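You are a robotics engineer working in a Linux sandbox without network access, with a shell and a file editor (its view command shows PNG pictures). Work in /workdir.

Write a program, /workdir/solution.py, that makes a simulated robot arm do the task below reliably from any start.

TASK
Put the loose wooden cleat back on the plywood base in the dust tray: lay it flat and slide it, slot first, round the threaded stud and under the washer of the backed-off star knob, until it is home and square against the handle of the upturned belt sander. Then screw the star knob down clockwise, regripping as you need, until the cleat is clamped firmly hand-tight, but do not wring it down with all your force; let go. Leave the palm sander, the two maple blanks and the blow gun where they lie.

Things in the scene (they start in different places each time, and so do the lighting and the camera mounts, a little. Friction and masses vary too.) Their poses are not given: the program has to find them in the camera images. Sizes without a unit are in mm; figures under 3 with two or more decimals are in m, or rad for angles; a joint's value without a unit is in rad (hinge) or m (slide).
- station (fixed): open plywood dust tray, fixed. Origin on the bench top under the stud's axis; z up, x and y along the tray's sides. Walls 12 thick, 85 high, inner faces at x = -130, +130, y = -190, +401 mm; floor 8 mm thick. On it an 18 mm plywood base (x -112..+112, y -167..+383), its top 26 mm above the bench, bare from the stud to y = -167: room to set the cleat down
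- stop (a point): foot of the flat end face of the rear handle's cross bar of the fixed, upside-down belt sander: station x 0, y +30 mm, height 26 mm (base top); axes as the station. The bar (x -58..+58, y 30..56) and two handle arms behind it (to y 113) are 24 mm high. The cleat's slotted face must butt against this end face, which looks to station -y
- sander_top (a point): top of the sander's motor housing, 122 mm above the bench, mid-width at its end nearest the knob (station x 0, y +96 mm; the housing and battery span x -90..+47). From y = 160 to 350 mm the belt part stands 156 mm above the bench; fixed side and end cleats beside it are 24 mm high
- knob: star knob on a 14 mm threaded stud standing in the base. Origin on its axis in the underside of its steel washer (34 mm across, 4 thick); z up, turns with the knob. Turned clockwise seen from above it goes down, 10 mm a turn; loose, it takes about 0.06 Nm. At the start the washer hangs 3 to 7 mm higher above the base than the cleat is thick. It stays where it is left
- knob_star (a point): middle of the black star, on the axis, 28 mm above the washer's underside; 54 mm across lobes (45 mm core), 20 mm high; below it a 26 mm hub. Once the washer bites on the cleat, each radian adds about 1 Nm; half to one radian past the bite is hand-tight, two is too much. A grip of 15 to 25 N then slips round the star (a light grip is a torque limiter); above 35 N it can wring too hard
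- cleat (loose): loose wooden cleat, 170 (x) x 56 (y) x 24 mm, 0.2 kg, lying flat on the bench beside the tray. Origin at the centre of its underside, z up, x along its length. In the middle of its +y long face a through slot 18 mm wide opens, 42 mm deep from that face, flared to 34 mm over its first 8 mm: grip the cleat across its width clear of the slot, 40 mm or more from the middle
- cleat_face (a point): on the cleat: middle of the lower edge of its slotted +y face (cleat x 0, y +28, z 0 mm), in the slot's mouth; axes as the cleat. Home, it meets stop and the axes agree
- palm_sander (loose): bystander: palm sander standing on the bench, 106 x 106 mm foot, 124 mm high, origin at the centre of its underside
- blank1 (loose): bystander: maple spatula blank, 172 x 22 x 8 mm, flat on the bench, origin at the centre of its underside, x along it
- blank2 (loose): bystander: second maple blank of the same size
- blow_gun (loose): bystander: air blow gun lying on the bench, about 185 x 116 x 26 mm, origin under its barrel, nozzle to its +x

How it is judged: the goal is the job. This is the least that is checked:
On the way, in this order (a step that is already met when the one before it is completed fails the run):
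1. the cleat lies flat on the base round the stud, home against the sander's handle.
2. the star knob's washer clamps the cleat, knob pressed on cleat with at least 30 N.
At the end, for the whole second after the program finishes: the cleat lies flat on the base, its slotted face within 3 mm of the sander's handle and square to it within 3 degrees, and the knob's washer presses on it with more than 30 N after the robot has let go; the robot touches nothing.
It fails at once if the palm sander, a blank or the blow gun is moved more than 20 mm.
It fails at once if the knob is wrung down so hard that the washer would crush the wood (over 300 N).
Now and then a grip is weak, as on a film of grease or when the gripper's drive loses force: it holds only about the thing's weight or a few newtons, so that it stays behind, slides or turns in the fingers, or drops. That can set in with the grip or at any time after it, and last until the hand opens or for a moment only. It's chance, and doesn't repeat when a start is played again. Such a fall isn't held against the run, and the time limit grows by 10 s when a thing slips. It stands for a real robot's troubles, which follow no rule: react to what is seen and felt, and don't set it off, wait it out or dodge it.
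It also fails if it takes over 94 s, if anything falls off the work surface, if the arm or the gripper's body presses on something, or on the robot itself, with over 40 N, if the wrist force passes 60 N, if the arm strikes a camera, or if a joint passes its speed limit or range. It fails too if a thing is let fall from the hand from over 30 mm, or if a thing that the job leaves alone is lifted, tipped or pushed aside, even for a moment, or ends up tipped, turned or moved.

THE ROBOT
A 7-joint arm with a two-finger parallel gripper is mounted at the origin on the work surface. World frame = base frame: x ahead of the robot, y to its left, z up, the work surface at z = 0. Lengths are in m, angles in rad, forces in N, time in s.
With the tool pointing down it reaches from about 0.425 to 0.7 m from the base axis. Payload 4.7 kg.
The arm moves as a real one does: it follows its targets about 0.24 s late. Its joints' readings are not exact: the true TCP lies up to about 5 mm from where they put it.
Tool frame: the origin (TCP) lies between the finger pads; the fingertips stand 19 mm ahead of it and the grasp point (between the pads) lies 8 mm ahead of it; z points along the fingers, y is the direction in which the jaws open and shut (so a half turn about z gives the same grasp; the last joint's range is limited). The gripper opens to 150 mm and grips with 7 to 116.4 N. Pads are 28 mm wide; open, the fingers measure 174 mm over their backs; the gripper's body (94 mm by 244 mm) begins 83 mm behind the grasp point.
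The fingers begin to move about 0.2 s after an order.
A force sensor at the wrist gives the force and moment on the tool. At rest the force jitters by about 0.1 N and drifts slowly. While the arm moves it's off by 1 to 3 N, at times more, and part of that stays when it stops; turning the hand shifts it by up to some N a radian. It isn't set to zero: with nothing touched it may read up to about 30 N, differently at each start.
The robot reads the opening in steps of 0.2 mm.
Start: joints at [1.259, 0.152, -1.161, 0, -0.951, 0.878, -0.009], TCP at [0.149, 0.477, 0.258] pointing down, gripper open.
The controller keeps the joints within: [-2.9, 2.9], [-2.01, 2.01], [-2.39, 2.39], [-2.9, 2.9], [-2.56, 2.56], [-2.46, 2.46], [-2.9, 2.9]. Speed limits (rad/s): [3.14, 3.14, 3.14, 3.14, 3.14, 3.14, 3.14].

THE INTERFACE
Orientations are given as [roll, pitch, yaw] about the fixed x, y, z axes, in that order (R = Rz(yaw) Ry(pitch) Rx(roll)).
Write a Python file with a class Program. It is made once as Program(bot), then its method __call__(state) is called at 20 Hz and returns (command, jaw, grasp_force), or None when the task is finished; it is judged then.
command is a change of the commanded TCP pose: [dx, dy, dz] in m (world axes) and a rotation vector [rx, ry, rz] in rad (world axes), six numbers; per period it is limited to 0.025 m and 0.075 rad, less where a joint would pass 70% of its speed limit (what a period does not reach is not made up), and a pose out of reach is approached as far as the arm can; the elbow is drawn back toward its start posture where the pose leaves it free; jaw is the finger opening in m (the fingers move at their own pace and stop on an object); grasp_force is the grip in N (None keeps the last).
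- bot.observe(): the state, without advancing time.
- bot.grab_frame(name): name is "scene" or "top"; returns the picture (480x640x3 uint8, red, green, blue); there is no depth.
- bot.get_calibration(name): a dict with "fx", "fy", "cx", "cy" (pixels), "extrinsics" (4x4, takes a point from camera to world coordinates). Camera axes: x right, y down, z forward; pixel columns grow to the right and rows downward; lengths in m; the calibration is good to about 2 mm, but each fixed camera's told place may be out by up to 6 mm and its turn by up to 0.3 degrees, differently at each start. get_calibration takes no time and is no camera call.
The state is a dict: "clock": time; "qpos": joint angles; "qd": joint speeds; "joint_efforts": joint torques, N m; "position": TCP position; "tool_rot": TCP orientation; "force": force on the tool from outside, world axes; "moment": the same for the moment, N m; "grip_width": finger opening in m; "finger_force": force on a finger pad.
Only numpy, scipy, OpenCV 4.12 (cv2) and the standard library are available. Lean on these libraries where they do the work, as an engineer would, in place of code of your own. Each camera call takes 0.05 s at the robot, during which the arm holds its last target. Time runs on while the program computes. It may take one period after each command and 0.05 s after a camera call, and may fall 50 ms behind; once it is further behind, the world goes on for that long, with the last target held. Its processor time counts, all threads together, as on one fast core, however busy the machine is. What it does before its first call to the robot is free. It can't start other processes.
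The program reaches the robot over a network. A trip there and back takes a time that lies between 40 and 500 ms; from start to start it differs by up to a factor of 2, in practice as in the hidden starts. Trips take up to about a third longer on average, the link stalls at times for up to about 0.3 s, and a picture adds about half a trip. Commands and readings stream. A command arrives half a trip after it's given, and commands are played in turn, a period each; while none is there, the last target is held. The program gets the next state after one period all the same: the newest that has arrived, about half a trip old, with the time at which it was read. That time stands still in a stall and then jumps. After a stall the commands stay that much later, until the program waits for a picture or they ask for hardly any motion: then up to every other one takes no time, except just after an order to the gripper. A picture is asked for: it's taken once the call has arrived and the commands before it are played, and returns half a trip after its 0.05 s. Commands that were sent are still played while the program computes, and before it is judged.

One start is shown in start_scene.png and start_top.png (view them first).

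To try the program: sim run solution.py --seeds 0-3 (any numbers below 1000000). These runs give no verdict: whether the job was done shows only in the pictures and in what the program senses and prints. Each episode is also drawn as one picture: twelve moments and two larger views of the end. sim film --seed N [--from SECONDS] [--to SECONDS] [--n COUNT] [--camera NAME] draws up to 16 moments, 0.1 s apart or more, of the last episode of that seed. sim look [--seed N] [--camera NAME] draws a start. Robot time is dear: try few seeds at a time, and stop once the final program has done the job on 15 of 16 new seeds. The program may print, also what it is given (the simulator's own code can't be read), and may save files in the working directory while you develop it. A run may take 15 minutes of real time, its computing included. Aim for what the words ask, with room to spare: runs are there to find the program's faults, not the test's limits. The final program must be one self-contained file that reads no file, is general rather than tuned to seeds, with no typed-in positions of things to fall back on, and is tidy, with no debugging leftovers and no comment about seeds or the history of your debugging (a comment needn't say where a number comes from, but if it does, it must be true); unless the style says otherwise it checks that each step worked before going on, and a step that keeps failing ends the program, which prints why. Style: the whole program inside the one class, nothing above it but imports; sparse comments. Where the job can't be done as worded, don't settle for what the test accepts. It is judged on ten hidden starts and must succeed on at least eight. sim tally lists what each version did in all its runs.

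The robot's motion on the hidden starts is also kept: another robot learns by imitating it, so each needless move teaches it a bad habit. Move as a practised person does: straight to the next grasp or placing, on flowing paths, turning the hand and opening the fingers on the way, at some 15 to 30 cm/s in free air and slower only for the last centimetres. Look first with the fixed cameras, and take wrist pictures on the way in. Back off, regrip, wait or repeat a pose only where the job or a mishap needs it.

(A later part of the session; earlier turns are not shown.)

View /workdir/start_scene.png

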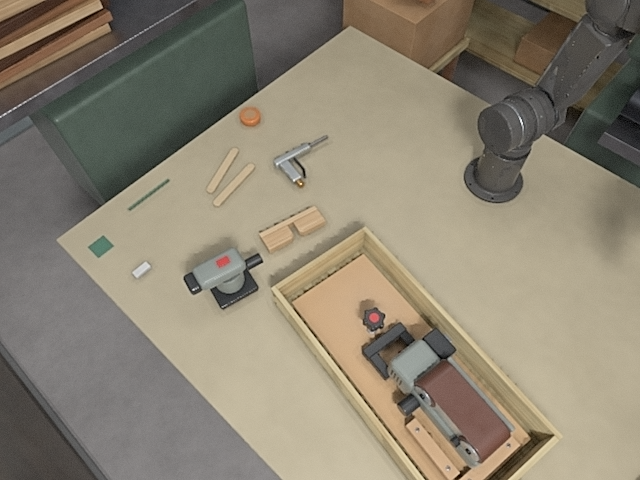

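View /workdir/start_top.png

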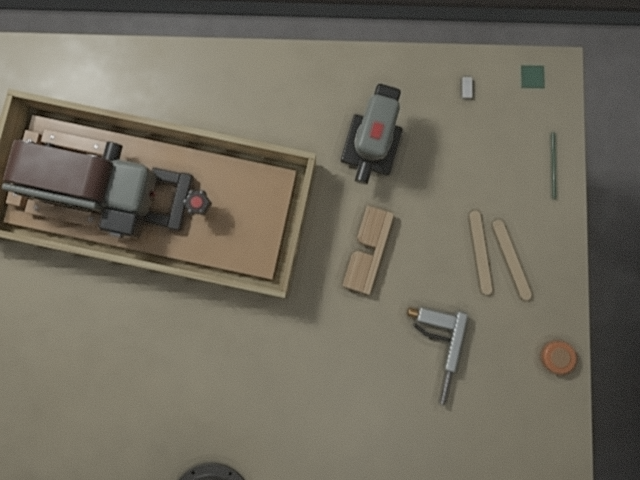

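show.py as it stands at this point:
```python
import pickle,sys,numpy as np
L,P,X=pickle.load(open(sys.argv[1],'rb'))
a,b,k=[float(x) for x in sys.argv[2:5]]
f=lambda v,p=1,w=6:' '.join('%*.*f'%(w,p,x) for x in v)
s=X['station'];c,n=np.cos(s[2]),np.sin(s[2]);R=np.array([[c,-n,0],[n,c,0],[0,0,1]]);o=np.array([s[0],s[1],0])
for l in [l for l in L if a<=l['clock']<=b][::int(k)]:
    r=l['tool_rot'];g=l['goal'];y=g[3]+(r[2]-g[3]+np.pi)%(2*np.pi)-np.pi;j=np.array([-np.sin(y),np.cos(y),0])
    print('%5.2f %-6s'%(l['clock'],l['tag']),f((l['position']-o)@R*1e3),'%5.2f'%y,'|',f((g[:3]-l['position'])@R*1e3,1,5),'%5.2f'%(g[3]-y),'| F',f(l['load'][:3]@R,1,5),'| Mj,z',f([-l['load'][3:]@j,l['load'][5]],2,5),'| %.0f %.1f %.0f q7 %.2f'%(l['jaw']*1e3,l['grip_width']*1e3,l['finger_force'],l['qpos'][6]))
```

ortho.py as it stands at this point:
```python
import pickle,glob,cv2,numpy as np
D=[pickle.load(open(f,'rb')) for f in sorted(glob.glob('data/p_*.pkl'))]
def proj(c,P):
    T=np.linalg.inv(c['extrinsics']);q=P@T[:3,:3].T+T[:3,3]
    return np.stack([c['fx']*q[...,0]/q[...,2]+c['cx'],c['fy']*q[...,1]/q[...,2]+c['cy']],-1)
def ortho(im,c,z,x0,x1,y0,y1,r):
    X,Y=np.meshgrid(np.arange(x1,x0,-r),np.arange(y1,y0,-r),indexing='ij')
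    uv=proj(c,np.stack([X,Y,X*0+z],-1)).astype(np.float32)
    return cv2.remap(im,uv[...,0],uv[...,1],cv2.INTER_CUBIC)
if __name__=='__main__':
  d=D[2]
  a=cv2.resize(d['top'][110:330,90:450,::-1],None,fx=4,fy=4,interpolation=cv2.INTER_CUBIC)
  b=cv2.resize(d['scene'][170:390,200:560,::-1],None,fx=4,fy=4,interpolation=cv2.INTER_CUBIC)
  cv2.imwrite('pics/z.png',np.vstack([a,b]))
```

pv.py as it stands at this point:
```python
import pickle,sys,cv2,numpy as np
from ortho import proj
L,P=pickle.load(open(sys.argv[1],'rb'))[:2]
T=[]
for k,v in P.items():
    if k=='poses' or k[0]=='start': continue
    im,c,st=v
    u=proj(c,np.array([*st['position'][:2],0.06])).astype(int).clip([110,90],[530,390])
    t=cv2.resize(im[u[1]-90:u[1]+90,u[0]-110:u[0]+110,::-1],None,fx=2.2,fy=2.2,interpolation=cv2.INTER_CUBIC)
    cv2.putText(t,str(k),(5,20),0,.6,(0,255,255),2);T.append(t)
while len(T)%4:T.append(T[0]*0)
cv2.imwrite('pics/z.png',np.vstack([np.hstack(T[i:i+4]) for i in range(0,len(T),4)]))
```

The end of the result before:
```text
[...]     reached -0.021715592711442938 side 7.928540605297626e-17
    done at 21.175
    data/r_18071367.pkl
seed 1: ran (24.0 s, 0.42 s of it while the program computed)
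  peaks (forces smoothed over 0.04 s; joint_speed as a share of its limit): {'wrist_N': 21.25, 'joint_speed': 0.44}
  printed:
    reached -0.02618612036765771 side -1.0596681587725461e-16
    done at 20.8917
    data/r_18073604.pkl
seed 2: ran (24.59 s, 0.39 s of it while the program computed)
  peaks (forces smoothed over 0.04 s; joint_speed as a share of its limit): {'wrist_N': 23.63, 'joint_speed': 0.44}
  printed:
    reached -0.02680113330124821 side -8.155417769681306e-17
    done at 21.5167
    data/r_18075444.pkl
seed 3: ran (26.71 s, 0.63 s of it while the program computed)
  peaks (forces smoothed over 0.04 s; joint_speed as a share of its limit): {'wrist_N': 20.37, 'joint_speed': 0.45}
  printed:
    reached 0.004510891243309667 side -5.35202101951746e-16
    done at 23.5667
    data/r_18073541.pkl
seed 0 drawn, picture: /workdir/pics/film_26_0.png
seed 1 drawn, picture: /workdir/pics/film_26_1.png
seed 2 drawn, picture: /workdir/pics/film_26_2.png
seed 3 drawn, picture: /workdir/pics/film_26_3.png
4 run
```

```bash
cd /workdir; python3 show.py data/r_18071367.pkl 5 12.3 2;  python3 show.py data/r_18073604.pkl 8.6 12 2; python3 show.py data/r_18073541.pkl 9.5 14.5 2; cat > pv.py <<'E'
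import pickle,sys,cv2,numpy as np
from ortho import proj
rows=[]
for f in sys.argv[1:]:
  L,P,X=pickle.load(open(f,'rb'));s=X['station'];T=[]
  for k,(im,c,st) in P.items():
    if k[0]=='start': continue
    x,y=np.meshgrid(np.arange(-.13,.13,.0008),np.arange(.08,-.14,-.0008));C,S=np.cos(s[2]),np.sin(s[2])
    g=np.stack([s[0]+C*x-S*y,s[1]+S*x+C*y,x*0+.05],-1)-X['shift'][k[1]];uv=proj(c,g).astype(np.float32)
    t=cv2.remap(im[:,:,::-1],uv[...,0],uv[...,1],cv2.INTER_CUBIC)
    for xx in(-85,0,85): t[::4,int((xx+130)/.8)]=(255,255,0)
    for yy in(30,-26): t[int((80-yy)/.8),::4]=(255,255,0)
    cv2.putText(t,k[0]+k[1],(5,15),0,.5,(0,255,255),1);T.append(t)
  rows.append(np.hstack((T+[T[0]*0]*6)[:6]))
cv2.imwrite('pics/z.png',np.vstack(rows))
E
python3 pv.py data/r_18071367.pkl data/r_18073604.pkl data/r_18075444.pkl data/r_18073541.pkl
```

View /workdir/pics/z.png

```text
 5.03 pick    -59.5 -378.7  122.3 -2.93 |  -1.7   3.7 -77.6  0.01 | F   0.0   0.0   0.0 | Mj,z  0.00  0.00 | 82 82.0 0 q7 -0.82
 5.12 pick    -60.1 -381.1  100.7 -2.93 |  -1.0   6.0 -66.8  0.02 | F   0.0   0.0   0.0 | Mj,z  0.00  0.00 | 82 82.0 0 q7 -0.83
 5.23 pick    -60.4 -381.8   78.1 -2.93 |  -0.8   6.8 -50.4  0.02 | F   0.0   0.0   0.0 | Mj,z  0.00  0.00 | 82 82.0 0 q7 -0.83
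 5.33 pick    -60.8 -381.2   61.1 -2.93 |  -0.4   6.2 -34.1  0.01 | F   0.0   0.0   0.0 | Mj,z  0.00  0.00 | 82 82.0 0 q7 -0.83
 5.42 pick    -61.9 -380.5   46.2 -2.93 |   0.7   5.5 -19.2  0.01 | F   0.0   0.0   0.0 | Mj,z  0.00  0.00 | 82 82.0 0 q7 -0.83
 5.53 pick    -62.0 -378.7   35.8 -2.92 |   0.8   3.6  -8.8  0.01 | F   0.0   0.0   0.0 | Mj,z  0.00  0.00 | 82 82.0 0 q7 -0.83
 5.63 pick    -61.5 -377.3   31.1 -2.92 |   0.4   2.3  -4.1  0.00 | F   0.0   0.0   0.0 | Mj,z  0.00  0.00 | 82 82.0 0 q7 -0.83
 5.72 pick    -61.2 -376.5   29.0 -2.92 |   0.1   1.4  -2.0  0.00 | F   0.0   0.0   0.0 | Mj,z  0.00  0.00 | 40 82.0 0 q7 -0.83
 5.83 pick    -61.1 -375.8   27.8 -2.92 |  -0.1   0.8  -0.8  0.00 | F   0.0   0.0   0.0 | Mj,z  0.00  0.00 | 40 82.0 0 q7 -0.83
 5.92 pick    -61.1 -375.6   27.2 -2.92 |  -0.1   0.5  -0.2 -0.00 | F   0.1   0.2   0.2 | Mj,z -0.01  0.01 | 40 82.0 0 q7 -0.83
 6.03 pick    -61.0 -374.9   26.9 -2.92 |  -0.2  -0.1   0.1 -0.00 | F  -0.1   0.4   0.0 | Mj,z -0.02  0.00 | 40 73.2 0 q7 -0.83
 6.13 pick    -60.9 -374.9   26.8 -2.92 |  -0.2  -0.1   0.2  0.00 | F  -0.2   0.1   0.1 | Mj,z  0.00 -0.01 | 40 55.8 40 q7 -0.83
 6.23 carry   -60.9 -374.9   26.8 -2.92 |  -0.2  -0.1   1.2  0.00 | F  -0.2  -0.0   0.6 | Mj,z  0.01 -0.04 | 40 55.8 40 q7 -0.83
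 6.33 carry   -60.9 -374.9   26.8 -2.92 |  -0.3  -0.1   4.7 -0.00 | F  -0.0  -0.1   0.9 | Mj,z -0.02 -0.04 | 40 55.8 40 q7 -0.83
 6.42 carry   -61.0 -374.9   26.8 -2.92 |  -0.3  -0.1   8.2 -0.00 | F  -0.1  -0.1   0.8 | Mj,z -0.02 -0.04 | 40 55.8 40 q7 -0.83
 6.53 carry   -60.9 -374.9   26.8 -2.92 |  -0.4  -0.0  11.7 -0.00 | F  -0.1  -0.1   0.9 | Mj,z -0.00 -0.05 | 40 55.8 40 q7 -0.83
 6.63 carry   -61.1 -374.9   26.8 -2.92 |  -0.5  -0.0  18.2 -0.00 | F   0.8  -0.3   0.4 | Mj,z -0.14 -0.03 | 40 55.8 40 q7 -0.83
 6.72 carry   -62.8 -373.7   27.0 -2.92 |   0.6  -0.9  28.4 -0.00 | F   0.9  -0.1  -1.0 | Mj,z -0.13 -0.04 | 40 55.8 40 q7 -0.83
 6.83 carry   -65.8 -372.4   30.7 -2.92 |   2.2  -1.6  39.2 -0.00 | F   0.1  -0.3  -2.7 | Mj,z  0.17 -0.01 | 40 55.8 40 q7 -0.83
 6.93 carry   -67.0 -371.9   38.6 -2.92 |   0.5  -0.9  49.5 -0.00 | F  -1.7   0.8  -1.6 | Mj,z  0.26  0.00 | 40 55.8 40 q7 -0.83
 7.03 carry   -64.7 -372.8   49.4 -2.92 |  -7.2   2.4  60.4 -0.00 | F   1.1  -0.7  -2.1 | Mj,z  0.10 -0.01 | 40 55.8 40 q7 -0.83
 7.13 carry   -64.6 -372.8   63.1 -2.92 | -14.0  12.8  67.6 -0.01 | F  -0.5   0.3  -1.4 | Mj,z  0.13 -0.01 | 40 55.8 40 q7 -0.83
 7.22 carry   -66.2 -372.2   78.2 -2.92 | -15.7  33.4  63.4 -0.04 | F   0.3   0.3  -2.7 | Mj,z  0.13 -0.01 | 40 55.8 40 q7 -0.83
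 7.33 carry   -70.2 -370.0   99.4 -2.92 | -12.7  54.8  46.6 -0.07 | F   0.5  -1.8  -1.9 | Mj,z  0.23 -0.01 | 40 55.8 40 q7 -0.83
 7.43 carry   -74.3 -361.5  118.3 -2.93 |  -8.6  70.3  28.7 -0.09 | F  -1.1  -0.2  -0.7 | Mj,z  0.23  0.00 | 40 55.8 40 q7 -0.81
 7.53 carry   -76.9 -347.6  132.0 -2.95 |  -5.5  80.5  15.0 -0.11 | F  -1.4   0.4  -2.3 | Mj,z  0.32  0.01 | 40 55.8 40 q7 -0.77
 7.62 carry   -74.9 -329.3  144.8 -2.97 |  -7.1  86.2   2.2 -0.12 | F  -0.3  -0.7  -0.7 | Mj,z  0.11 -0.01 | 40 55.8 40 q7 -0.71
 7.73 carry   -76.2 -304.9  149.8 -3.01 |  -5.4  85.9  -2.8 -0.12 | F  -1.0   1.1  -1.2 | Mj,z  0.19 -0.00 | 40 55.8 40 q7 -0.63
 7.82 carry   -77.3 -285.2  151.4 -3.03 |  -3.9  90.1  -4.4 -0.13 | F   0.3   1.4  -2.2 | Mj,z  0.15  0.01 | 40 55.8 40 q7 -0.57
 7.92 carry   -78.2 -259.1  152.5 -3.07 |  -2.5  88.2  -5.5 -0.13 | F  -1.4   2.3  -0.1 | Mj,z  0.21  0.01 | 40 55.8 40 q7 -0.48
 8.03 carry   -77.8 -233.2  152.9 -3.11 |  -2.6  86.3  -5.9 -0.12 | F  -0.1  -0.4  -2.5 | Mj,z  0.15  0.01 | 40 55.8 40 q7 -0.39
 8.12 carry   -77.5 -213.1  153.1 -3.14 |  -2.4  90.0  -8.6 -0.13 | F  -1.0   0.7  -1.2 | Mj,z  0.16  0.01 | 40 55.8 40 q7 -0.32
 8.22 carry   -77.0 -187.1  153.1 -3.17 |  -2.5  85.8 -18.8 -0.12 | F  -0.8   1.1  -0.9 | Mj,z  0.16 -0.01 | 40 55.8 40 q7 -0.23
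 8.33 carry   -76.6 -161.0  152.9 -3.21 |  -2.7  75.8 -36.7 -0.11 | F   0.9  -1.4  -0.9 | Mj,z  0.13  0.01 | 40 55.8 40 q7 -0.14
 8.43 carry   -76.9 -139.3  151.9 -3.24 |  -2.2  62.2 -55.6 -0.09 | F  -0.0   0.1  -0.3 | Mj,z  0.12  0.00 | 40 55.8 40 q7 -0.06
 8.53 carry   -76.6 -116.2  146.1 -3.27 |  -2.4  42.6 -66.9 -0.07 | F  -0.3   2.2  -1.2 | Mj,z  0.11  0.01 | 40 55.8 40 q7 0.01
 8.62 carry   -76.8  -95.8  134.3 -3.28 |  -2.2  23.5 -68.3 -0.05 | F   0.8  -0.8  -2.1 | Mj,z  0.13  0.00 | 40 55.8 40 q7 0.07
 8.72 carry   -77.0  -81.9  116.7 -3.30 |  -2.0   9.8 -59.4 -0.04 | F   1.4   1.4  -0.7 | Mj,z  0.14  0.00 | 40 55.8 40 q7 0.11
 8.83 carry   -76.6  -73.5   98.1 -3.31 |  -2.4   1.5 -44.3 -0.03 | F   0.0   2.2  -2.7 | Mj,z  0.10  0.03 | 40 55.8 40 q7 0.14
 8.93 carry   -77.7  -71.4   80.8 -3.32 |  -1.3  -0.6 -27.0 -0.02 | F  -2.0   1.0  -2.3 | Mj,z  0.19 -0.01 | 40 55.8 40 q7 0.16
 9.03 carry   -78.6  -71.1   68.8 -3.33 |  -0.4  -0.9 -15.0 -0.01 | F  -0.1   0.4  -2.1 | Mj,z  0.15 -0.01 | 40 55.8 40 q7 0.16
 9.12 carry   -78.9  -71.2   60.9 -3.33 |  -0.1  -0.8  -7.1 -0.01 | F   0.1   0.4  -2.2 | Mj,z  0.15 -0.01 | 40 55.8 40 q7 0.17
 9.68 seat    -78.8  -71.1   53.6 -3.34 |  -0.2  -0.1   0.2 -0.00 | F   0.0   0.0   0.0 | Mj,z  0.00  0.00 | 40 55.8 40 q7 0.17
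 9.78 seat    -78.8  -71.1   53.5 -3.34 |  -0.2   3.6   0.3 -0.00 | F  -0.0   0.0  -0.0 | Mj,z -0.02 -0.00 | 40 55.8 40 q7 0.17
 9.89 seat    -78.8  -71.1   53.4 -3.34 |  -0.2   9.6   0.4 -0.00 | F  -0.2  -0.1   0.1 | Mj,z -0.01 -0.00 | 40 55.8 40 q7 0.17
 9.98 seat    -78.8  -71.2   53.2 -3.34 |  -0.2  15.7   0.6 -0.00 | F  -0.6  -0.0   0.2 | Mj,z -0.01  0.01 | 40 55.8 40 q7 0.18
10.09 seat    -78.9  -70.0   52.7 -3.34 |  -0.1  20.5   1.1  0.01 | F  -0.9  -0.9   2.9 | Mj,z  0.05 -0.02 | 40 55.8 40 q7 0.19
10.18 seat    -78.7  -69.2   52.7 -3.35 |  -0.3  25.7   1.1  0.01 | F  -2.2  -2.2  13.0 | Mj,z  0.35  0.00 | 40 55.8 40 q7 0.19
10.29 seat    -78.0  -67.0   52.8 -3.36 |  -1.0  28.8   1.0  0.02 | F  -1.7  -5.1  16.9 | Mj,z  0.21 -0.02 | 40 55.8 40 q7 0.21
10.38 seat    -76.7  -61.4   52.8 -3.36 |  -2.3  27.2   1.0  0.02 | F   0.2  -2.7  14.0 | Mj,z -0.15 -0.06 | 40 55.8 40 q7 0.22
10.48 seat    -76.3  -55.6   52.8 -3.36 |  -2.7  24.9   1.0  0.02 | F   1.1  -2.8  14.1 | Mj,z -0.22 -0.07 | 40 55.8 40 q7 0.24
10.59 seat    -76.0  -49.9   52.8 -3.36 |  -3.0  22.7   1.0  0.02 | F   0.7  -2.7  14.3 | Mj,z -0.22 -0.07 | 40 55.8 40 q7 0.25
10.68 seat    -75.9  -45.7   52.8 -3.36 |  -3.1  22.0   1.0  0.02 | F   1.2  -3.0  14.9 | Mj,z -0.23 -0.07 | 40 55.8 40 q7 0.25
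10.78 seat    -75.8  -42.0   52.8 -3.36 |  -3.2  21.8   1.0  0.02 | F   0.2  -3.5  14.3 | Mj,z -0.23 -0.07 | 40 55.8 40 q7 0.26
10.89 seat    -75.7  -37.6   52.8 -3.36 |  -3.3  20.9   1.0  0.02 | F   1.1  -3.2  14.1 | Mj,z -0.24 -0.06 | 40 55.8 40 q7 0.27
10.99 seat    -75.6  -34.0   52.8 -3.36 |  -3.4  20.8   1.0  0.02 | F   0.7  -3.1  13.8 | Mj,z -0.24 -0.08 | 40 55.8 40 q7 0.28
11.09 seat    -75.5  -30.4   52.8 -3.36 |  -3.5  20.7   1.0  0.02 | F   1.0  -3.6  13.9 | Mj,z -0.25 -0.08 | 40 55.8 40 q7 0.28
11.19 seat    -75.5  -26.9   52.8 -3.36 |  -3.5  20.1   1.0  0.02 | F   0.2  -2.8  13.7 | Mj,z -0.24 -0.07 | 40 55.8 40 q7 0.29
11.29 seat    -75.4  -23.4   52.8 -3.36 |  -3.6  19.0   1.0  0.02 | F   0.4  -3.3  14.1 | Mj,z -0.25 -0.07 | 40 55.8 40 q7 0.30
11.39 home    -76.1  -21.7   52.9 -3.36 |  -2.9   0.0   0.9  0.02 | F  -0.0  -8.1  16.3 | Mj,z -0.17 -0.44 | 40 55.8 40 q7 0.31
11.49 home    -76.9  -20.4   52.9 -3.36 |  -2.1  -1.3   0.9  0.02 | F  -1.6 -11.1  18.2 | Mj,z  0.12 -0.66 | 40 55.8 40 q7 0.31
11.59 home    -77.6  -19.5   52.9 -3.36 |  -1.4  -2.2   0.9  0.02 | F  -5.2  -5.8  20.7 | Mj,z  0.91 -0.44 | 82 55.8 40 q7 0.31
11.69 home    -77.6  -19.8   52.8 -3.36 |  -1.4  -1.9   1.0  0.02 | F  -5.6  -4.3  19.8 | Mj,z  1.05 -0.28 | 82 55.8 40 q7 0.30
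11.78 home    -77.5  -20.4   52.8 -3.35 |  -1.5  -1.4   1.0  0.01 | F  -5.2  -0.7  14.7 | Mj,z  1.06 -0.13 | 82 55.8 40 q7 0.29
11.89 home    -77.1  -20.8   52.1 -3.35 |  -1.9  -1.0   1.7  0.01 | F   0.7  -1.1   1.4 | Mj,z -0.12 -0.00 | 82 58.3 0 q7 0.29
11.98 wind    -76.2  -21.4   51.0 -3.34 |  -2.8  -0.3   4.1  0.01 | F  -0.1   0.3   1.9 | Mj,z -0.02 -0.01 | 82 74.2 0 q7 0.28
 8.61 carry  -128.7 -158.9  150.2 -3.03 |  41.8  72.7 -33.8  0.06 | F  -0.5   1.3  -3.7 | Mj,z  0.29  0.01 | 40 56.1 40 q7 -0.28
 8.71 carry  -116.1 -138.1  148.1 -3.02 |  34.0  60.5 -51.1  0.05 | F   0.4  -0.6  -1.9 | Mj,z  0.15  0.01 | 40 56.1 40 q7 -0.25
 8.81 carry  -106.3 -117.2  141.3 -3.00 |  26.3  43.4 -61.4  0.04 | F   0.4  -1.0  -1.5 | Mj,z  0.25  0.01 | 40 56.1 40 q7 -0.22
 8.91 carry   -94.3  -97.8  131.5 -2.98 |  15.0  25.4 -64.9  0.02 | F  -2.2  -0.1  -3.5 | Mj,z  0.28  0.00 | 40 56.1 40 q7 -0.19
 9.01 carry   -82.2  -83.6  118.0 -2.95 |   3.1  11.6 -60.4 -0.01 | F   0.6   2.0  -1.7 | Mj,z  0.01  0.22 | 40 56.1 40 q7 -0.19
 9.11 carry   -79.1  -77.5   98.0 -2.96 |   0.1   5.5 -44.2 -0.00 | F   0.5   0.0  -2.9 | Mj,z  0.14  0.01 | 40 56.1 40 q7 -0.17
 9.21 carry   -81.4  -73.7   80.9 -2.95 |   2.4   1.7 -27.1 -0.01 | F  -1.2  -0.5  -1.6 | Mj,z  0.42  0.08 | 40 56.1 40 q7 -0.17
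 9.31 carry   -80.3  -72.4   68.1 -2.96 |   1.3   0.4 -14.3 -0.01 | F   0.5   0.0  -3.5 | Mj,z  0.19  0.01 | 40 56.1 40 q7 -0.16
 9.41 carry   -79.6  -72.0   60.6 -2.96 |   0.6   0.0  -6.8 -0.00 | F  -0.2   0.2  -3.6 | Mj,z  0.20  0.01 | 40 56.1 40 q7 -0.16
 9.90 seat    -78.5  -71.5   53.8 -2.96 |  -0.5   0.3   0.0  0.00 | F   0.0   0.0   0.0 | Mj,z  0.00  0.00 | 40 56.1 40 q7 -0.15
10.00 seat    -78.6  -71.4   53.6 -2.96 |  -0.4   3.9   0.2  0.00 | F   0.2   0.1   0.0 | Mj,z -0.03  0.00 | 40 56.1 40 q7 -0.15
10.09 seat    -78.6  -71.3   53.5 -2.96 |  -0.4   9.8   0.3  0.00 | F   0.3  -0.1   0.1 | Mj,z -0.04 -0.01 | 40 56.1 40 q7 -0.15
10.20 seat    -78.7  -70.8   53.3 -2.97 |  -0.3  15.3   0.5  0.00 | F   0.5  -0.1   0.8 | Mj,z -0.10 -0.01 | 40 56.1 40 q7 -0.15
10.30 seat    -78.9  -69.3   52.8 -2.97 |  -0.1  19.8   1.0  0.01 | F   0.7  -1.2   4.3 | Mj,z -0.15 -0.05 | 40 56.1 40 q7 -0.14
10.40 seat    -78.8  -68.1   52.7 -2.98 |  -0.2  24.6   1.1  0.01 | F   0.4  -1.1   6.4 | Mj,z -0.12 -0.03 | 40 56.1 40 q7 -0.13
10.50 seat    -78.3  -65.8   52.9 -2.97 |  -0.7  27.6   0.9  0.01 | F   0.8  -2.4  10.6 | Mj,z -0.11 -0.07 | 40 56.1 40 q7 -0.12
10.60 seat    -77.3  -59.5   52.9 -2.97 |  -1.7  25.3   0.9  0.01 | F   1.3  -2.2  10.3 | Mj,z -0.11 -0.06 | 40 56.1 40 q7 -0.11
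10.70 seat    -76.4  -52.6   52.8 -2.97 |  -2.6  21.9   1.0  0.01 | F   0.1  -2.2  10.8 | Mj,z -0.12 -0.04 | 40 56.1 40 q7 -0.10
10.80 seat    -75.7  -45.4   52.7 -2.97 |  -3.3  18.2   1.1  0.01 | F   0.1   1.5  10.1 | Mj,z -0.15 -0.04 | 40 56.1 40 q7 -0.09
10.90 seat    -75.3  -41.0   52.7 -2.97 |  -3.7  17.3   1.1  0.01 | F   0.6  -1.7  10.6 | Mj,z -0.12 -0.04 | 40 56.1 40 q7 -0.08
11.00 seat    -75.0  -37.0   52.7 -2.97 |  -4.0  16.8   1.1  0.01 | F   0.4  -2.5  10.0 | Mj,z -0.11 -0.04 | 40 56.1 40 q7 -0.07
11.10 seat    -74.8  -33.2   52.7 -2.97 |  -4.2  16.5   1.1  0.01 | F   0.3  -1.8  10.2 | Mj,z -0.12 -0.04 | 40 56.1 40 q7 -0.06
11.20 seat    -74.8  -30.6   52.7 -2.97 |  -4.2  17.4   1.1  0.01 | F   0.2  -2.7  10.3 | Mj,z -0.05 -0.21 | 40 56.1 40 q7 -0.06
11.30 seat    -75.0  -30.3   52.9 -2.97 |  -4.0  20.5   0.9  0.01 | F  -0.1  -5.4  10.5 | Mj,z  0.04 -0.31 | 40 56.1 40 q7 -0.05
11.40 seat    -77.5  -27.2   52.9 -2.97 |  -1.5  20.4   0.9  0.01 | F  -0.2  -5.3  10.2 | Mj,z  0.04 -0.31 | 40 56.1 40 q7 -0.04
11.49 home    -78.1  -25.9   53.0 -2.98 |  -0.9  -0.3   0.8  0.02 | F  -3.6 -11.6  13.5 | Mj,z  0.76 -0.61 | 40 56.1 40 q7 -0.03
11.60 home    -79.0  -24.1   53.0 -2.98 |   0.0  -2.0   0.8  0.02 | F  -8.6 -12.2  17.2 | Mj,z  1.65 -0.74 | 40 56.1 40 q7 -0.03
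11.69 home    -79.5  -24.2   52.9 -2.97 |   0.5  -2.0   0.9  0.01 | F  -8.7  -2.1  17.5 | Mj,z  1.84 -0.21 | 82 56.1 40 q7 -0.03
11.80 home    -79.6  -24.5   52.7 -2.97 |   0.6  -1.7   1.1  0.01 | F  -7.5   0.8  16.3 | Mj,z  1.66 -0.18 | 82 56.1 40 q7 -0.04
11.90 home    -79.3  -25.8   52.7 -2.96 |   0.3  -0.4   1.1 -0.00 | F  -6.1   1.4  15.2 | Mj,z  1.30 -0.00 | 82 56.1 40 q7 -0.06
12.00 wind    -75.8  -27.1   51.7 -2.96 |  -3.2   0.9   3.4 -0.00 | F   4.3  -0.1  -1.5 | Mj,z -0.49 -0.00 | 82 66.5 0 q7 -0.06
 9.99 shift   -41.8  -71.3   53.5 -3.11 |  -0.2  -0.7   0.3 -0.00 | F   0.0   0.0   0.0 | Mj,z  0.00  0.00 | 68 55.8 40 q7 -0.10
10.09 shift   -41.8  -71.3   53.4 -3.11 |  -0.2  -0.7   0.4 -0.00 | F   0.1   0.4   0.3 | Mj,z  0.00  0.00 | 68 55.8 40 q7 -0.10
10.19 shift   -41.9  -71.8   53.4 -3.11 |  -0.1  -0.2   0.4 -0.00 | F   0.0  -0.1   0.3 | Mj,z -0.01  0.00 | 68 55.8 40 q7 -0.10
10.29 shift   -41.8  -71.8   53.4 -3.11 |  -0.2  -0.2   0.4 -0.00 | F  -0.3  -0.3   1.9 | Mj,z -0.05 -0.00 | 68 56.6 0 q7 -0.10
10.38 shift   -41.1  -71.8   53.6 -3.11 |  -4.7  -0.2   0.2 -0.00 | F   0.2   0.2   2.6 | Mj,z -0.10  0.00 | 68 65.9 0 q7 -0.10
10.49 shift   -41.1  -71.8   53.6 -3.11 | -13.4  -0.2   0.2 -0.00 | F  -0.2   0.1   2.8 | Mj,z -0.11  0.00 | 68 67.7 0 q7 -0.10
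10.60 shift   -41.7  -71.8   52.8 -3.11 | -22.8  -0.2   1.0 -0.00 | F   0.3  -0.1   3.0 | Mj,z -0.11 -0.00 | 68 68.0 0 q7 -0.10
10.69 shift   -43.4  -71.6   50.5 -3.11 | -31.0  -0.4   3.3 -0.00 | F   0.3  -0.0   1.1 | Mj,z -0.11 -0.00 | 68 68.0 0 q7 -0.10
10.79 shift   -48.4  -71.1   51.5 -3.11 | -30.6  -0.9   2.3 -0.00 | F  -0.0   0.4   2.2 | Mj,z -0.15 -0.00 | 68 68.0 0 q7 -0.10
10.88 shift   -57.1  -70.4   52.1 -3.11 | -21.9  -1.6   1.7 -0.00 | F   0.1   0.7   1.5 | Mj,z -0.08  0.01 | 68 68.0 0 q7 -0.10
11.00 shift   -67.5  -70.6   53.0 -3.11 | -11.5  -1.4   0.8 -0.00 | F   0.6  -0.2   2.1 | Mj,z -0.04  0.00 | 68 68.0 0 q7 -0.10
11.08 shift   -73.9  -70.8   53.3 -3.11 |  -5.1  -1.2   0.5 -0.00 | F  -0.4   0.7   1.5 | Mj,z -0.06 -0.00 | 68 68.0 0 q7 -0.11
11.19 shift   -78.4  -71.1   53.3 -3.11 |  -0.6  -0.9   0.5 -0.00 | F   0.0  -0.1   0.3 | Mj,z  0.01  0.00 | 40 68.0 0 q7 -0.11
11.30 shift   -78.5  -71.5   53.5 -3.11 |  -0.5  -0.5   0.3 -0.00 | F   0.4  -0.6   0.3 | Mj,z -0.04  0.00 | 40 68.0 0 q7 -0.11
11.39 shift   -78.9  -71.6   53.4 -3.11 |  -0.1  -0.4   0.4 -0.00 | F   0.3  -0.6   0.4 | Mj,z -0.03 -0.01 | 40 68.0 0 q7 -0.11
11.49 shift   -79.0  -71.7   53.3 -3.11 |   0.0  -0.3   0.5 -0.00 | F   0.3  -0.6   0.5 | Mj,z -0.04  0.00 | 40 65.6 0 q7 -0.11
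11.59 shift   -79.1  -71.8   53.3 -3.11 |   0.1  -0.2   0.5 -0.00 | F   0.4  -0.5   0.4 | Mj,z -0.05  0.01 | 40 55.8 40 q7 -0.11
11.69 shift   -79.1  -71.8   53.3 -3.11 |   0.1   2.0   0.5 -0.00 | F   0.6  -0.3   0.4 | Mj,z -0.07  0.01 | 40 55.8 40 q7 -0.11
11.79 shift   -79.0  -71.7   53.3 -3.11 |   0.0   7.2   0.5 -0.00 | F   0.6  -0.4   0.5 | Mj,z -0.06  0.01 | 40 55.8 40 q7 -0.11
11.89 shift   -79.1  -71.7   53.3 -3.11 |   0.1  13.2   0.5 -0.00 | F   0.7  -0.4   0.6 | Mj,z -0.06  0.02 | 40 55.8 40 q7 -0.11
12.00 shift   -79.2  -71.5   53.3 -3.11 |   0.2  19.0   0.5  0.00 | F   0.9  -0.6   0.6 | Mj,z -0.05  0.01 | 40 55.8 40 q7 -0.10
12.10 shift   -79.4  -70.6   53.3 -3.12 |   0.4  24.1   0.5  0.01 | F   0.5  -1.1   1.1 | Mj,z -0.04 -0.01 | 40 55.8 40 q7 -0.10
12.18 shift   -79.5  -68.8   53.4 -3.13 |   0.5  28.1   0.4  0.02 | F  -0.1  -3.9   0.8 | Mj,z -0.00 -0.14 | 40 55.8 40 q7 -0.07
12.28 shift   -79.3  -59.3   53.3 -3.12 |   0.3  23.2   0.5  0.01 | F  -0.5   0.4   3.0 | Mj,z -0.00 -0.00 | 40 55.8 40 q7 -0.07
12.39 shift   -79.1  -50.7   53.3 -3.11 |   0.1  18.3   0.5  0.01 | F   0.3  -1.3   1.2 | Mj,z  0.01 -0.05 | 40 55.8 40 q7 -0.06
12.49 shift   -79.1  -44.4   53.3 -3.11 |   0.1  15.4   0.5  0.00 | F   1.1  -0.8   1.6 | Mj,z -0.04 -0.04 | 40 55.8 40 q7 -0.05
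12.59 shift   -79.1  -39.2   53.3 -3.11 |   0.1  13.8   0.5  0.00 | F   0.3  -0.7   1.2 | Mj,z -0.02 -0.03 | 40 55.8 40 q7 -0.04
12.70 shift   -79.1  -34.6   53.3 -3.11 |   0.1  12.7   0.5 -0.00 | F   0.6  -0.6   1.8 | Mj,z -0.02 -0.04 | 40 55.8 40 q7 -0.03
12.80 shift   -78.9  -30.9   53.3 -3.11 |  -0.1  12.5   0.5 -0.00 | F   0.4  -1.3   2.0 | Mj,z  0.01 -0.03 | 40 55.8 40 q7 -0.02
12.89 shift   -78.7  -27.9   53.3 -3.11 |  -0.3  12.9   0.5 -0.00 | F   1.0  -1.2   1.6 | Mj,z  0.02 -0.03 | 40 55.8 40 q7 -0.01
12.99 shift   -78.6  -24.8   53.3 -3.11 |  -0.4  13.4   0.5  0.00 | F   0.7  -1.0   2.0 | Mj,z  0.03 -0.02 | 40 55.8 40 q7 -0.00
13.08 shift   -78.5  -21.9   53.3 -3.11 |  -0.5  13.7   0.5  0.00 | F   0.4  -1.5   2.1 | Mj,z  0.03 -0.04 | 40 55.8 40 q7 0.00
13.19 shift   -78.5  -17.8   53.3 -3.11 |  -0.5  12.2   0.5  0.00 | F   0.5  -1.1   1.3 | Mj,z  0.04 -0.02 | 40 55.8 40 q7 0.01
13.29 shift   -78.8  -14.1   53.3 -3.11 |  -0.2  10.7   0.5 -0.00 | F  -0.3  -1.8   1.5 | Mj,z  0.01 -0.03 | 40 55.8 40 q7 0.02
13.39 shift   -79.0  -10.7   53.3 -3.11 |  -0.0   9.3   0.5 -0.00 | F   0.4  -1.2   1.3 | Mj,z -0.00 -0.03 | 40 55.8 40 q7 0.03
13.49 shift   -79.1   -7.8   53.3 -3.11 |   0.1   8.4   0.5 -0.00 | F   1.1  -0.7   0.9 | Mj,z -0.01 -0.04 | 40 55.8 40 q7 0.03
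13.59 shift   -79.2   -5.2   53.3 -3.11 |   0.2   7.9   0.5 -0.00 | F   0.5  -1.2  -0.1 | Mj,z -0.01 -0.04 | 40 55.8 40 q7 0.04
13.70 shift   -79.4   -2.7   53.3 -3.11 |   0.4   7.3   0.5 -0.00 | F   0.2  -1.0   0.5 | Mj,z -0.03 -0.03 | 40 55.8 40 q7 0.04
13.79 shift   -79.5   -0.4   53.3 -3.11 |   0.5   7.1   0.5 -0.00 | F   0.2  -1.3   1.0 | Mj,z  0.00 -0.03 | 40 55.8 40 q7 0.05
13.90 shift   -79.6    1.8   53.3 -3.11 |   0.6   6.9   0.5 -0.00 | F   0.4  -1.1   0.0 | Mj,z -0.02 -0.03 | 40 55.8 40 q7 0.05
13.99 shift   -79.7    3.6   53.3 -3.11 |   0.7   7.0   0.5 -0.00 | F   0.1  -0.9   0.2 | Mj,z -0.02 -0.02 | 40 55.8 40 q7 0.06
14.09 shift   -79.8    4.4   53.4 -3.11 |   0.8   8.2   0.4 -0.00 | F   0.0  -2.8   0.8 | Mj,z  0.01 -0.04 | 40 55.8 40 q7 0.06
14.19 shift   -79.8    4.4   53.5 -3.11 |   0.8  10.2   0.3 -0.00 | F   0.4  -3.1   3.5 | Mj,z -0.01 -0.09 | 40 55.8 40 q7 0.06
14.29 home    -79.8    4.6   53.5 -3.11 |   0.8  -0.1   0.3  0.00 | F   0.2 -11.8   8.6 | Mj,z  0.03 -0.27 | 40 55.8 40 q7 0.07
14.40 home    -79.9    4.9   53.5 -3.11 |   0.9  -0.4   0.3  0.01 | F   0.1 -18.9  10.8 | Mj,z -0.04 -0.43 | 40 55.8 40 q7 0.08
14.49 home    -80.0    4.8   53.5 -3.11 |   1.0  -0.3   0.3  0.01 | F   0.2 -16.0  10.5 | Mj,z -0.02 -0.40 | 82 55.8 40 q7 0.07
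```

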